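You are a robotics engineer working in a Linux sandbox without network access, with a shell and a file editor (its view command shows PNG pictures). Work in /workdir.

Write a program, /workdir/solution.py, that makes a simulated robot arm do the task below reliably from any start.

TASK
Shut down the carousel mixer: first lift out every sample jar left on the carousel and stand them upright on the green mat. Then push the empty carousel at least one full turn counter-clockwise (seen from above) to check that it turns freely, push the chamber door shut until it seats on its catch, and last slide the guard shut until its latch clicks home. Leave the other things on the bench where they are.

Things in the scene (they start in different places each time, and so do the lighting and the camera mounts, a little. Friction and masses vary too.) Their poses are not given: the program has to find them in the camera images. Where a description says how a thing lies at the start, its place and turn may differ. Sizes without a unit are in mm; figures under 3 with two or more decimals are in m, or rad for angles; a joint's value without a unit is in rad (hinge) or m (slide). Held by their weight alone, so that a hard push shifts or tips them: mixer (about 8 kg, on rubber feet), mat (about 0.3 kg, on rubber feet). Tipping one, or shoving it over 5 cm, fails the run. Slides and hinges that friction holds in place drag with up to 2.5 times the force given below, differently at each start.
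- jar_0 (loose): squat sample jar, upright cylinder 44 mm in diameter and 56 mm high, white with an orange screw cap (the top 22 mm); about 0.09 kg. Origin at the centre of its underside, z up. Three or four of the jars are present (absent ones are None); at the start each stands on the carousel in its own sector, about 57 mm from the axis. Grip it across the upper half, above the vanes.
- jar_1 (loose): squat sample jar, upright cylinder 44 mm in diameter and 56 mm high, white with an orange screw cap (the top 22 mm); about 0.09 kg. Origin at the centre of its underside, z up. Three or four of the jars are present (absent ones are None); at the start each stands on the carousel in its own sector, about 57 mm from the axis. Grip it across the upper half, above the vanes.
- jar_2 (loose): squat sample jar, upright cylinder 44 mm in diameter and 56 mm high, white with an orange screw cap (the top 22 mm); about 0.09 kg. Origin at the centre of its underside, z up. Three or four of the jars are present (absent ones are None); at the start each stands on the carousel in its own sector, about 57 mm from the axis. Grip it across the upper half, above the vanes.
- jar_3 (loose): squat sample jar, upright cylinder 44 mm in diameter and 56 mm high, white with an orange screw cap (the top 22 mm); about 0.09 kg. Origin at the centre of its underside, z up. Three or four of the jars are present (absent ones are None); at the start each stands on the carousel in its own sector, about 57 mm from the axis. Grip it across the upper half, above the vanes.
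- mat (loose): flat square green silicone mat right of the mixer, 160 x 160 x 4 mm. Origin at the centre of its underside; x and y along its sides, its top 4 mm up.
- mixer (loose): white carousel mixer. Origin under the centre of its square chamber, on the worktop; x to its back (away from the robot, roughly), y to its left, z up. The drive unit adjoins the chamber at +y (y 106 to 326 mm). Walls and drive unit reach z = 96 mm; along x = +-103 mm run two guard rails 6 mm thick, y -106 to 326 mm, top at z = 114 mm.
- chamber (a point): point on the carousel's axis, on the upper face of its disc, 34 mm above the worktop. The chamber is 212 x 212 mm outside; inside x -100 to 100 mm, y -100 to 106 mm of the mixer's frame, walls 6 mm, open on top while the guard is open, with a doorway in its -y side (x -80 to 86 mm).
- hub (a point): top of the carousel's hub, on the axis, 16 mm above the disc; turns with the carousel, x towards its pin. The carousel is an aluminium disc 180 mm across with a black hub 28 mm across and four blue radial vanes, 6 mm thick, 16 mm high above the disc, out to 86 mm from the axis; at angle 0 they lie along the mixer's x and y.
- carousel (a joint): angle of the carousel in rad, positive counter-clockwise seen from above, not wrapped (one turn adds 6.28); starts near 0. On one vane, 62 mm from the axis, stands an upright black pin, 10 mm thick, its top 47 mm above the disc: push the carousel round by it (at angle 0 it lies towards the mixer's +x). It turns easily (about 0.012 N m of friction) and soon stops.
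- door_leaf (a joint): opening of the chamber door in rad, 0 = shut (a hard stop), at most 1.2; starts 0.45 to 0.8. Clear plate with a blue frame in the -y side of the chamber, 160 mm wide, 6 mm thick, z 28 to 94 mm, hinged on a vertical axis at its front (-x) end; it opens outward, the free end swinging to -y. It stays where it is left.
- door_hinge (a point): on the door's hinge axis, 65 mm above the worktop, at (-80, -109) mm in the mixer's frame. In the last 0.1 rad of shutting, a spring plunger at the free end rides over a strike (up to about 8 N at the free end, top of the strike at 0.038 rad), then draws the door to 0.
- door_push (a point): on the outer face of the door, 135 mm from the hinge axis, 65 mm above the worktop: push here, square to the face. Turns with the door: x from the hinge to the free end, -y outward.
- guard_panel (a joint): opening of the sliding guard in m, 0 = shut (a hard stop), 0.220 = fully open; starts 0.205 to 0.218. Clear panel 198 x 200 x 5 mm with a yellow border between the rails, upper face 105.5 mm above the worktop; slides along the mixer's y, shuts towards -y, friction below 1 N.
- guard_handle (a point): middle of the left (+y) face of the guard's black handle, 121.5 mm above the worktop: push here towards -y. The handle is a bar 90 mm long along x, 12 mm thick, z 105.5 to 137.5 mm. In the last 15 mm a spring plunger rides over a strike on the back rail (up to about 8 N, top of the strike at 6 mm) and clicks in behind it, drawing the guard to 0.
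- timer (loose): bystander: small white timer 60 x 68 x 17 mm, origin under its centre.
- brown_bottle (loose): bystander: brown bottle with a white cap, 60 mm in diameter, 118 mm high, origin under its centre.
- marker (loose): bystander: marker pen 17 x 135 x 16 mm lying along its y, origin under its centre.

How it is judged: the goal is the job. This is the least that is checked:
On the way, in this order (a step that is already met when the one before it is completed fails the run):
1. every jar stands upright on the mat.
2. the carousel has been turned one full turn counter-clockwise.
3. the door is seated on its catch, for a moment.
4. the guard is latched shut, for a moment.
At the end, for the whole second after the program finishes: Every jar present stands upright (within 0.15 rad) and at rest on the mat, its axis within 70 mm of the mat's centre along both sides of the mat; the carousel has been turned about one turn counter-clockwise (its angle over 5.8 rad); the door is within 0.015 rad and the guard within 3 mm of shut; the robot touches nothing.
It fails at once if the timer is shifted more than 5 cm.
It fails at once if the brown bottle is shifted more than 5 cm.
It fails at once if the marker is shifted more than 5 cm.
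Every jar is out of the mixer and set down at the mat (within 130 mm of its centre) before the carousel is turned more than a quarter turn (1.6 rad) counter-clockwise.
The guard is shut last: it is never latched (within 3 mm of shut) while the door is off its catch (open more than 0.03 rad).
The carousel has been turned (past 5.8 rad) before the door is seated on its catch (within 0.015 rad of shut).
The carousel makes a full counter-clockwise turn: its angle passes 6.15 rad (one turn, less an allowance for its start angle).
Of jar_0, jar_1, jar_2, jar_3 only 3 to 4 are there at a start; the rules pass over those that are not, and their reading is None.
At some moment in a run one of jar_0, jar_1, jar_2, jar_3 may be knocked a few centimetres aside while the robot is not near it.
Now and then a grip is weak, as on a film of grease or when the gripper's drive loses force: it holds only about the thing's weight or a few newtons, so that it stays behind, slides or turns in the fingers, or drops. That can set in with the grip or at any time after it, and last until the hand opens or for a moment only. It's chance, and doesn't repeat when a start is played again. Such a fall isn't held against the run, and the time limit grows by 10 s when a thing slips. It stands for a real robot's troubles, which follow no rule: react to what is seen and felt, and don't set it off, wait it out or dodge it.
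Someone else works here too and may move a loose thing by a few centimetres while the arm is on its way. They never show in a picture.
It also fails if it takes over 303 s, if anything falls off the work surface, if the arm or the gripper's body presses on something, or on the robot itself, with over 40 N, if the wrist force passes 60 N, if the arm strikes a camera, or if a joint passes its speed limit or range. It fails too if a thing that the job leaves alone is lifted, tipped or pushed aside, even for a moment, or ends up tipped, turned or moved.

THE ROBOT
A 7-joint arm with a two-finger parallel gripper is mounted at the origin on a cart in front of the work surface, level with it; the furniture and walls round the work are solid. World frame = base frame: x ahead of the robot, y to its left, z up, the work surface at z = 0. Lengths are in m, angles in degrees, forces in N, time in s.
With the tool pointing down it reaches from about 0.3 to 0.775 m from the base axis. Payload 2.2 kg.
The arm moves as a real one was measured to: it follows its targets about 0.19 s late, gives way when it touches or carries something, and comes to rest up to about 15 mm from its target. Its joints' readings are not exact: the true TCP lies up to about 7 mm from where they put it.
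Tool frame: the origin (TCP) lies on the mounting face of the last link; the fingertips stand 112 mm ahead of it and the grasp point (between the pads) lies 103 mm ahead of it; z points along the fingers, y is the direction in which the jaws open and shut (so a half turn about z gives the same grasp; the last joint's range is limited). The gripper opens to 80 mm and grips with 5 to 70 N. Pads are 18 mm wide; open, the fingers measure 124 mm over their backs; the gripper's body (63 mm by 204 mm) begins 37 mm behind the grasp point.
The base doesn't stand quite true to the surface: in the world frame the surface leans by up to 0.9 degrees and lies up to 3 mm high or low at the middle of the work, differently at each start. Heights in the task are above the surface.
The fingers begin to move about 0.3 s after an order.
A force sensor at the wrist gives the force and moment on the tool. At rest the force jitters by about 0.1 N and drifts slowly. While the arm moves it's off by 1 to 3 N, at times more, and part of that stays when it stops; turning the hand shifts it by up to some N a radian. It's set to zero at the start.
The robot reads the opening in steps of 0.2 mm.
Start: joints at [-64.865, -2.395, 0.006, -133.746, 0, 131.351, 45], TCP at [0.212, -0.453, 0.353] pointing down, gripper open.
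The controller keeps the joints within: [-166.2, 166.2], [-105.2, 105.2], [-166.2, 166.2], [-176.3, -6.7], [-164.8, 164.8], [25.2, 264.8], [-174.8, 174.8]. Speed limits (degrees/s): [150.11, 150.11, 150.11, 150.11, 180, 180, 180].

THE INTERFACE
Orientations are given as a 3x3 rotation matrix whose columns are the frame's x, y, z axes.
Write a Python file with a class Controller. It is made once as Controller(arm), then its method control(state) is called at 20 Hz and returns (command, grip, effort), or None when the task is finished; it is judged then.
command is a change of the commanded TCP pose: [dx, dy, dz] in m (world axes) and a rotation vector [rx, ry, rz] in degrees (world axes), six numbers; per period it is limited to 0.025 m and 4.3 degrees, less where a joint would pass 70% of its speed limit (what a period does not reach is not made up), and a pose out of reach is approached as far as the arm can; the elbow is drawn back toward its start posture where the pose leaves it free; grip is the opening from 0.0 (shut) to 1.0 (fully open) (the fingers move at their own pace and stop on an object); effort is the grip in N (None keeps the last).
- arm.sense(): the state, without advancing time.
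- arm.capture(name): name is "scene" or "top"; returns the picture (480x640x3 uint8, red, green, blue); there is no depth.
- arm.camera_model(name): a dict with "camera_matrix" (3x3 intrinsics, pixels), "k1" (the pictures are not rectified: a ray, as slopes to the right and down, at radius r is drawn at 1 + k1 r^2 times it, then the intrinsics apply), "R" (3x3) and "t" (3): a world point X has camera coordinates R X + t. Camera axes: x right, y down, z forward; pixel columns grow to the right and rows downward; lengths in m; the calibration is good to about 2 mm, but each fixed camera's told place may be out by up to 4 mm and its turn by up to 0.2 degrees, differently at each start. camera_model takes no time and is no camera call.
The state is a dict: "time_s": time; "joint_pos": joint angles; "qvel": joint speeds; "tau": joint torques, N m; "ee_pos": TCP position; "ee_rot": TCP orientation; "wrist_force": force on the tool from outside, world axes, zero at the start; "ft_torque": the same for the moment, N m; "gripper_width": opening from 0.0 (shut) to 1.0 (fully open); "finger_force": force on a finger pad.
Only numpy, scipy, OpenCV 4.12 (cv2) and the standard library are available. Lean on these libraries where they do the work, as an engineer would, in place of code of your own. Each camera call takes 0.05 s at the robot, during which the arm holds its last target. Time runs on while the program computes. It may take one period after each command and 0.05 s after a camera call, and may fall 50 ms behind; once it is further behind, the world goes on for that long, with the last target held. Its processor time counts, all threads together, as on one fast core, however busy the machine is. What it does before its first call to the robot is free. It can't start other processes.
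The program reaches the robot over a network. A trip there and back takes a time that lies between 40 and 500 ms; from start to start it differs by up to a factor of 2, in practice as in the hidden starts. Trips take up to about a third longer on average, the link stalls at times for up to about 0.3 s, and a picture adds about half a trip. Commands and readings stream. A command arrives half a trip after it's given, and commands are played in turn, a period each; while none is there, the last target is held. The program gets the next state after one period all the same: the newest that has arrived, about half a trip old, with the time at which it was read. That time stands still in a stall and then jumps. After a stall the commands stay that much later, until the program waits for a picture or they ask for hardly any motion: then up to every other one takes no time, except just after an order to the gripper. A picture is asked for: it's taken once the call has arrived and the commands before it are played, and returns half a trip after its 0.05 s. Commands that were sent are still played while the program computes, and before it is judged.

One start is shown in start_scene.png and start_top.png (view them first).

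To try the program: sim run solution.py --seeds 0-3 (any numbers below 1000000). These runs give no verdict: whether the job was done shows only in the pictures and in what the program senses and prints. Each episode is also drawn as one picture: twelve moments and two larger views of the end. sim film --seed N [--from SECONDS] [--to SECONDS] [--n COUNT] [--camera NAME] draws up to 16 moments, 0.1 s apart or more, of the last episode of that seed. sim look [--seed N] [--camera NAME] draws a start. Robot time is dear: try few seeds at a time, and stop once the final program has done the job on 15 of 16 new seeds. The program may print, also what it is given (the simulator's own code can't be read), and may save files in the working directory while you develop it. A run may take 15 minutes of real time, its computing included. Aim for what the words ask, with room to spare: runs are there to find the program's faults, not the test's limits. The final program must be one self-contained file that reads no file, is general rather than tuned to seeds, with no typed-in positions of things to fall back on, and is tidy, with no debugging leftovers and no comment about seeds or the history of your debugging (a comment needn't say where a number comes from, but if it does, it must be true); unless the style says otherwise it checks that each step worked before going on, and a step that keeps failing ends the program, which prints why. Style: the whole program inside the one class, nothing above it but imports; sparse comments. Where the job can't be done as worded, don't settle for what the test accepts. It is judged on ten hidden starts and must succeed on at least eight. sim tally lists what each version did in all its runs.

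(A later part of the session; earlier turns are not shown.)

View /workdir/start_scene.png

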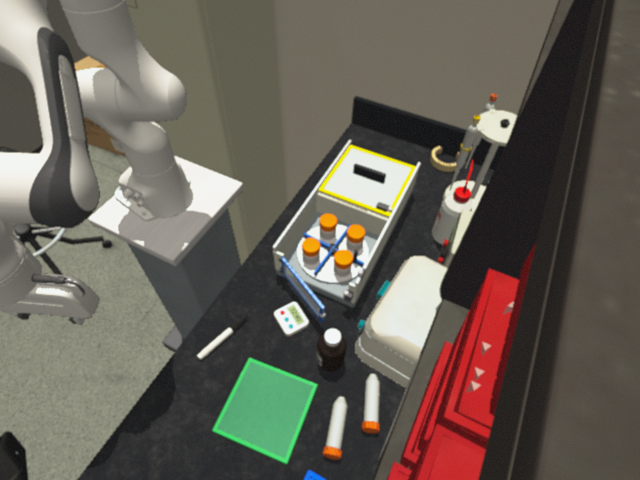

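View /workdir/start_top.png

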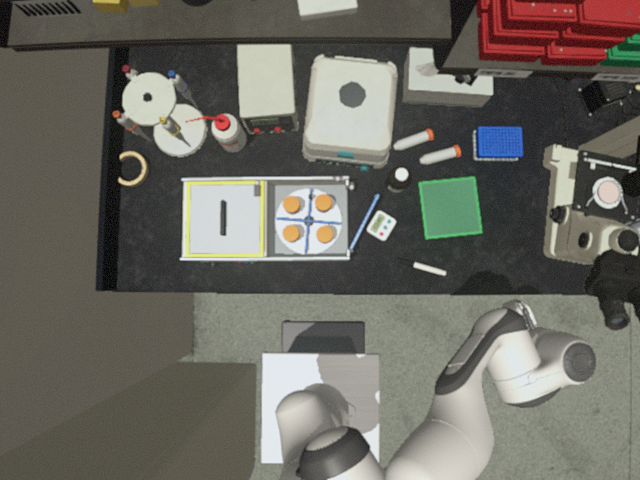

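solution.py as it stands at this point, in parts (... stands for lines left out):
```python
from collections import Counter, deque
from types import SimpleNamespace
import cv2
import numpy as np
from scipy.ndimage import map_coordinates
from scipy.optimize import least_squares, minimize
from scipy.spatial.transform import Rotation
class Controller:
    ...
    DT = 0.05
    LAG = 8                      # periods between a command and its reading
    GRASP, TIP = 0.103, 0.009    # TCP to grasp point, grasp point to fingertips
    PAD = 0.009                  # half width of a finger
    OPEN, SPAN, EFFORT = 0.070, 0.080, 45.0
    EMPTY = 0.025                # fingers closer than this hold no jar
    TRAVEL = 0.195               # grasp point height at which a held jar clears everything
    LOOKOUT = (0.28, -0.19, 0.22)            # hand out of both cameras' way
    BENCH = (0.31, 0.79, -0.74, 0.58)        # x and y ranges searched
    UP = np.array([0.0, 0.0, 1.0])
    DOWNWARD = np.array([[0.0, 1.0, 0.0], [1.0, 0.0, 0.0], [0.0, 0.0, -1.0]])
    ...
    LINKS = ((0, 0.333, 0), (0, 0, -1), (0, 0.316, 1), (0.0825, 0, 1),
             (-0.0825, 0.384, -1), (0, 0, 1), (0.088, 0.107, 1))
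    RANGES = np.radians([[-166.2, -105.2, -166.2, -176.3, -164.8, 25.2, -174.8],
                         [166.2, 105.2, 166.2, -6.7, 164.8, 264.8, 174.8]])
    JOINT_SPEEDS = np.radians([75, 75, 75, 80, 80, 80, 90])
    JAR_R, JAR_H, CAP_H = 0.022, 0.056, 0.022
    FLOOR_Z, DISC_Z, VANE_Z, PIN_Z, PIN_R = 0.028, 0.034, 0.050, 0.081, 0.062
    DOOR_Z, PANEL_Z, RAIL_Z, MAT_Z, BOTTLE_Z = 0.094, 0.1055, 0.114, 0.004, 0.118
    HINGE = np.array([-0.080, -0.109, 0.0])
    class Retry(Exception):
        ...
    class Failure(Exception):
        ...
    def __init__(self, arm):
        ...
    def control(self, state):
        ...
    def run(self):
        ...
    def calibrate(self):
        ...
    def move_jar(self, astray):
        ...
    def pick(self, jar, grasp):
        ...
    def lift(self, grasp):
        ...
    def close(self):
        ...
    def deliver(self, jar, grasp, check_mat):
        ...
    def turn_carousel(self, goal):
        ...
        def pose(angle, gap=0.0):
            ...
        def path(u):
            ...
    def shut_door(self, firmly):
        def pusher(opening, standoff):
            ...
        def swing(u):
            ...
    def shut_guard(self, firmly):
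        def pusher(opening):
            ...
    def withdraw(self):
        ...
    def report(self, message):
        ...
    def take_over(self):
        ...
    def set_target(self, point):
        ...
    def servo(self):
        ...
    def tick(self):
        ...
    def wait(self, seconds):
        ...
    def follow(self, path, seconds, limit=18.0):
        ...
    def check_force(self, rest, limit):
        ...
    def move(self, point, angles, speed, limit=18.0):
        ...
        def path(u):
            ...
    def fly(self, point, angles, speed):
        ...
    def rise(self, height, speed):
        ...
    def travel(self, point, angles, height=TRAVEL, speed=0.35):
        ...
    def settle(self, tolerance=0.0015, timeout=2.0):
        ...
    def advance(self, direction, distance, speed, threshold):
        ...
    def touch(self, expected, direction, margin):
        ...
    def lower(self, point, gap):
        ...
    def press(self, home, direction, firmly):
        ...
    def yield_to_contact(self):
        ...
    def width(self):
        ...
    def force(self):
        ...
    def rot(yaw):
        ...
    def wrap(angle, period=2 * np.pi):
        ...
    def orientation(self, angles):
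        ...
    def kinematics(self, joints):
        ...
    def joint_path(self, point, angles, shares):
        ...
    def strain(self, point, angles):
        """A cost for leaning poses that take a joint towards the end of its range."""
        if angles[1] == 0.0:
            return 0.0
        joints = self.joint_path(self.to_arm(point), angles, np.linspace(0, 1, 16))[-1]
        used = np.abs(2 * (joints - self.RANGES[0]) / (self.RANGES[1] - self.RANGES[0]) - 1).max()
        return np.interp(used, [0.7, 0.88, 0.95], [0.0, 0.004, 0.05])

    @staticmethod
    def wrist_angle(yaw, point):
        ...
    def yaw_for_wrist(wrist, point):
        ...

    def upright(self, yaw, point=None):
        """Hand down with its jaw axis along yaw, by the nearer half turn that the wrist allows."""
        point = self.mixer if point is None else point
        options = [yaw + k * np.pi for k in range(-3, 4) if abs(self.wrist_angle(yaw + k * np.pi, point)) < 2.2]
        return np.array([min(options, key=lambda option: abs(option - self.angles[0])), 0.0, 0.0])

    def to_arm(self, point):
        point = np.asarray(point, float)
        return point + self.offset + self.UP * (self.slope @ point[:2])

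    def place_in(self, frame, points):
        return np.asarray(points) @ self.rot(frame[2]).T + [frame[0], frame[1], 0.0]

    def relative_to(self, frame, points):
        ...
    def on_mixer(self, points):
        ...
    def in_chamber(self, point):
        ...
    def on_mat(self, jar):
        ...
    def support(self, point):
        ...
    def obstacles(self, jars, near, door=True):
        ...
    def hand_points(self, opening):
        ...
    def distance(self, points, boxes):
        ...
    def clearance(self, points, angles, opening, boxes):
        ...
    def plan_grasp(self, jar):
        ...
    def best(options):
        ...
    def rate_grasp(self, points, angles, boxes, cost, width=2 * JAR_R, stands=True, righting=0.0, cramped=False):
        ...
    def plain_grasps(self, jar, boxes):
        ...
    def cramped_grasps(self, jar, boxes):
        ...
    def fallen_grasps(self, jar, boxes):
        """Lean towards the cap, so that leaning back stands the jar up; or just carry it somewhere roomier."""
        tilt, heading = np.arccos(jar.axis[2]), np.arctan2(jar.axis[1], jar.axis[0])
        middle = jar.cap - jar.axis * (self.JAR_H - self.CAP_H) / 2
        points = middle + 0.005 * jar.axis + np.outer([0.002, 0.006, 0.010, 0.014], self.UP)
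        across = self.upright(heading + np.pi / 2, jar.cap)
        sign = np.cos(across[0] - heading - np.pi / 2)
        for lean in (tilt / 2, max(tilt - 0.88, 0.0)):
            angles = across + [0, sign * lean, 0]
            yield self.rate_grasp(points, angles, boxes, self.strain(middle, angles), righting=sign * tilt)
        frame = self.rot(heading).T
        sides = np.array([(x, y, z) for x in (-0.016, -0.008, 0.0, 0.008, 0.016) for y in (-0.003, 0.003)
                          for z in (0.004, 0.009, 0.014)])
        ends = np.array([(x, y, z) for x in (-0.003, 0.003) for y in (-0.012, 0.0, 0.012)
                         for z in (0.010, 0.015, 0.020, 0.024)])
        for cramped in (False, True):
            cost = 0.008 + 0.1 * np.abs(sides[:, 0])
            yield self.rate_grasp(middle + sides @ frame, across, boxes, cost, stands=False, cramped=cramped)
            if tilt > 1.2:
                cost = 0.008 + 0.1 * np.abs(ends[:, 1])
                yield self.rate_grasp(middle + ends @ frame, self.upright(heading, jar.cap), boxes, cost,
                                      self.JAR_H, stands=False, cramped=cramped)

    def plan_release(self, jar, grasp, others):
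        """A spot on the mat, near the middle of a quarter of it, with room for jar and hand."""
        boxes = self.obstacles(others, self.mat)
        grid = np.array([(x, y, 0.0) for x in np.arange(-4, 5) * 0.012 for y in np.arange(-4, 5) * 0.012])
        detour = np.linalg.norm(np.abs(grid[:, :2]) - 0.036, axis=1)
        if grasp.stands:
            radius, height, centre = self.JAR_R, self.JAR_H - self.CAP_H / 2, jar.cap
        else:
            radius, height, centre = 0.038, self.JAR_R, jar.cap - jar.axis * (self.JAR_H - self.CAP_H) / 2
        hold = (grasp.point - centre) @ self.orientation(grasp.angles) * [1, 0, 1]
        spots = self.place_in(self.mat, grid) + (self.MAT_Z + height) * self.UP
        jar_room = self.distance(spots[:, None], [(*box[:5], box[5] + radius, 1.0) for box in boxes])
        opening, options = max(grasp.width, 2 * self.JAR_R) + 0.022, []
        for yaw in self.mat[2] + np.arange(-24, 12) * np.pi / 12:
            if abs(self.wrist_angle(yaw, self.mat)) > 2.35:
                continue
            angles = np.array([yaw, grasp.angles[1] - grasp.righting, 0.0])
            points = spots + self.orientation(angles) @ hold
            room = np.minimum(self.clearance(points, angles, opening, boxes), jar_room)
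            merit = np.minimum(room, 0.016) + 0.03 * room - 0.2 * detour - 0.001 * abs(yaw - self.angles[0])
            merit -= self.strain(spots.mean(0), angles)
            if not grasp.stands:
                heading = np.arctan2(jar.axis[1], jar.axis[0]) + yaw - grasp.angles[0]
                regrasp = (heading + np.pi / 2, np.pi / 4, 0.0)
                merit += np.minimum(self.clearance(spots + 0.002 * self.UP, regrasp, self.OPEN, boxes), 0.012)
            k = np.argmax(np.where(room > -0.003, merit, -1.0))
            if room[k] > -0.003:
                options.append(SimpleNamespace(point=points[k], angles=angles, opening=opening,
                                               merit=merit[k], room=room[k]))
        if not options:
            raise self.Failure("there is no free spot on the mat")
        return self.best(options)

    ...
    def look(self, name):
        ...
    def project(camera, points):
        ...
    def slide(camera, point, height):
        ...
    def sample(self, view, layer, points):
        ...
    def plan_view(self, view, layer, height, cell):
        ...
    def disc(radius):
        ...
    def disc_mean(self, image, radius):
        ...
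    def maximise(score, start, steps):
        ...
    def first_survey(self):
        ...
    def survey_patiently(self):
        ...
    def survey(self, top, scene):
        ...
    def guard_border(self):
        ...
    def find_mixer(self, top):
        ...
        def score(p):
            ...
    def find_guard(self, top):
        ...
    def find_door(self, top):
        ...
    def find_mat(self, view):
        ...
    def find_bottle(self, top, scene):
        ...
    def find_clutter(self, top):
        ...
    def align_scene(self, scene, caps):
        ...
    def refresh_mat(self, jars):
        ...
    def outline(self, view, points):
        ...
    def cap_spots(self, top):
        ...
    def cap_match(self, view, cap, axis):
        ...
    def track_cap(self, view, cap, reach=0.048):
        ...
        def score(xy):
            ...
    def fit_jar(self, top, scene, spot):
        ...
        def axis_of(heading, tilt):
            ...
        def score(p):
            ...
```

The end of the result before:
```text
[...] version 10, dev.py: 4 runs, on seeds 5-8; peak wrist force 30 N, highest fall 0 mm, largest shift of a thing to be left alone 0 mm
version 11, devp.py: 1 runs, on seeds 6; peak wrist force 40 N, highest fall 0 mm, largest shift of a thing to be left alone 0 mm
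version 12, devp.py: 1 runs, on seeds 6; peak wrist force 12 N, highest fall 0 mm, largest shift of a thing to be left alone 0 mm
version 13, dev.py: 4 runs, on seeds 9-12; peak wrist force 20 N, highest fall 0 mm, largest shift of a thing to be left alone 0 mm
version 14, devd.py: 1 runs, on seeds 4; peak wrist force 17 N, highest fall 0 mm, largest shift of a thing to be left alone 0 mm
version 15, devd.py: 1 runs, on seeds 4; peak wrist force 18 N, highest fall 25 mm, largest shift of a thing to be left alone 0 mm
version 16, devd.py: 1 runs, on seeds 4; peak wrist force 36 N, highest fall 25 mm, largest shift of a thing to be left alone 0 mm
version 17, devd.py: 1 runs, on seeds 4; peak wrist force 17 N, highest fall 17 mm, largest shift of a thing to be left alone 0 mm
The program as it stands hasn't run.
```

```bash
cd /workdir && python3 - <<'E'
s=open('solution.py').read()
old="""                heading = np.arctan2(jar.axis[1], jar.axis[0]) + yaw - grasp.angles[0]
                regrasp = (heading + np.pi / 2, np.pi / 4, 0.0)
                merit += np.minimum(self.clearance(spots + 0.002 * self.UP, regrasp, self.OPEN, boxes), 0.012)
"""
new="""                heading = np.arctan2(jar.axis[1], jar.axis[0]) + yaw - grasp.angles[0]
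                regrasp = self.leaning(heading, np.pi / 4, self.mat)
                merit += np.minimum(self.clearance(spots + 0.002 * self.UP, regrasp, self.OPEN, boxes), 0.012)
                merit -= self.strain(spots[np.argmax(merit)], regrasp)
"""
assert old in s; s=s.replace(old,new)
old="""        across = self.upright(heading + np.pi / 2, jar.cap)
        sign = np.cos(across[0] - heading - np.pi / 2)
        for lean in (tilt / 2, max(tilt - 0.88, 0.0)):
            angles = across + [0, sign * lean, 0]
            yield self.rate_grasp(points, angles, boxes, self.strain(middle, angles), righting=sign * tilt)
"""
new="""        across, righting = self.leaning(heading, 0.0, jar.cap), self.leaning(heading, tilt, jar.cap)[1]
        for lean in (tilt / 2, max(tilt - 0.88, 0.0)):
            angles = self.leaning(heading, lean, jar.cap)
            yield self.rate_grasp(points, angles, boxes, self.strain(middle, angles), righting=righting)
"""
assert old in s; s=s.replace(old,new)
old="""    def to_arm(self, point):
"""
new="""    def leaning(self, heading, lean, point):
        \"\"\"Jaws square to the heading, the hand leaning towards it.\"\"\"
        yaw = self.upright(heading + np.pi / 2, point)[0]
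        return np.array([yaw, lean * np.cos(yaw - heading - np.pi / 2), 0.0])

    def to_arm(self, point):
"""
s=s.replace(old,new)
old="""        joints = self.joint_path(self.to_arm(point), angles, np.linspace(0, 1, 16))[-1]
        used = np.abs(2 * (joints - self.RANGES[0]) / (self.RANGES[1] - self.RANGES[0]) - 1).max()
        return np.interp(used, [0.7, 0.88, 0.95], [0.0, 0.004, 0.05])
"""
new="""        joints = self.joint_path(self.to_arm(point), angles, np.linspace(0, 1, 16))[-1]
        used = np.abs(2 * (joints - self.RANGES[0]) / (self.RANGES[1] - self.RANGES[0]) - 1).max()
        wrist = point + (self.TRAVEL - point[2]) * self.UP - 0.21 * self.orientation(angles)[:, 2]
        stretch = np.linalg.norm(wrist - self.LINKS[0][1] * self.UP)
        return np.interp(used, [0.7, 0.88, 0.95], [0.0, 0.004, 0.05]) + np.interp(stretch, [0.74, 0.80], [0.0, 0.05])
"""
assert old in s; s=s.replace(old,new)
s=s.replace('''"""A cost for leaning poses that take a joint towards the end of its range."""''','''"""A cost for leaning poses that take a joint towards the end of its range, or stretch the arm."""''')
open('solution.py','w').write(s)
E
grep -n "pick\|place\|REPORT" logs/020.txt | tail -40; awk 'length>120' solution.py
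```

```text
14:34.1 pick [0.5589 0.1355 0.085 ] [45.  0.  0.] room 0.0100 True [0. 0. 1.] cr False w 0.044 [ 0.     0.    -0.006]
18:46.8 place [-0.036 -0.036  0.055] [41.  0.  0.] room 0.0500
21:55.6 pick [0.5474 0.0569 0.074 ] [-82.   0.   0.] room 0.0100 True [0. 0. 1.] cr False w 0.044 [0.    0.    0.005]
26:68.1 place [0.036 0.036 0.044] [-64.   0.   0.] room 0.0388
29:76.8 pick [0.4785 0.149  0.085 ] [-60.   0.   0.] room 0.0100 True [0. 0. 1.] cr False w 0.044 [ 0.     0.    -0.006]
33:90.5 REPORT moving the jars: TEST DROP
35:93.8 pick [0.5578 0.0737 0.0659] [-104.    0.    0.] room 0.0008 False [ 0.9157 -0.2301 -0.3296] cr False w 0.044 [-0.032  -0.003  -0.0096]
40:108.6 place [ 0.0367 -0.0367  0.03  ] [-124.    0.    0.] room 0.0140
43:118.5 pick [ 0.5656 -0.3732  0.03  ] [-130.    0.    0.] room 0.0140 False [ 0.7714 -0.6363  0.    ] cr False w 0.044 [-0.017  0.003 -0.004]
48:129.8 place [ 0.048 -0.048  0.03 ] [-123.    0.    0.] room 0.0140
51:140.2 pick [ 0.5671 -0.3677  0.036 ] [-34.   0.   0.] room 0.0152 False [ 0.8322 -0.5545  0.    ] cr False w 0.056 [ 0.    -0.014 -0.01 ]
56:152.5 place [ 0.048 -0.036  0.036] [-34.   0.   0.] room 0.0116
59:161.9 pick [ 0.5637 -0.3641  0.028 ] [-125.  -40.    0.] room 0.0230 True [ 0.8208 -0.5713  0.    ] cr False w 0.044 [-0.0105 -0.      0.0061]
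60:175.1 REPORT moving the jars: the arm does not reach its target
62:178.8 pick [ 0.5637 -0.3641  0.028 ] [-125.  -40.    0.] room 0.0230 True [ 0.8208 -0.5713  0.    ] cr False w 0.044 [-0.0105 -0.      0.0061]
63:191.6 REPORT moving the jars: the arm does not reach its target
65:195.2 pick [ 0.5578 -0.3636  0.03  ] [-126.    0.    0.] room 0.0140 False [ 0.809  -0.5879  0.    ] cr False w 0.044 [-0.017  0.003 -0.004]
70:207.5 place [ 0.048 -0.048  0.03 ] [-124.    0.    0.] room 0.0140
73:216.9 pick [ 0.5648 -0.3665  0.036 ] [-34.   0.   0.] room 0.0149 False [ 0.8297 -0.5582  0.    ] cr False w 0.056 [ 0.   -0.02 -0.01]
78:228.7 place [ 0.048 -0.036  0.036] [-34.   0.   0.] room 0.0116
81:238.1 pick [ 0.5625 -0.3576  0.03  ] [-125.    0.    0.] room 0.0140 False [ 0.821 -0.571  0.   ] cr False w 0.044 [-0.017 -0.003 -0.004]
86:250.5 place [ 0.048 -0.048  0.03 ] [-124.    0.    0.] room 0.0140
```

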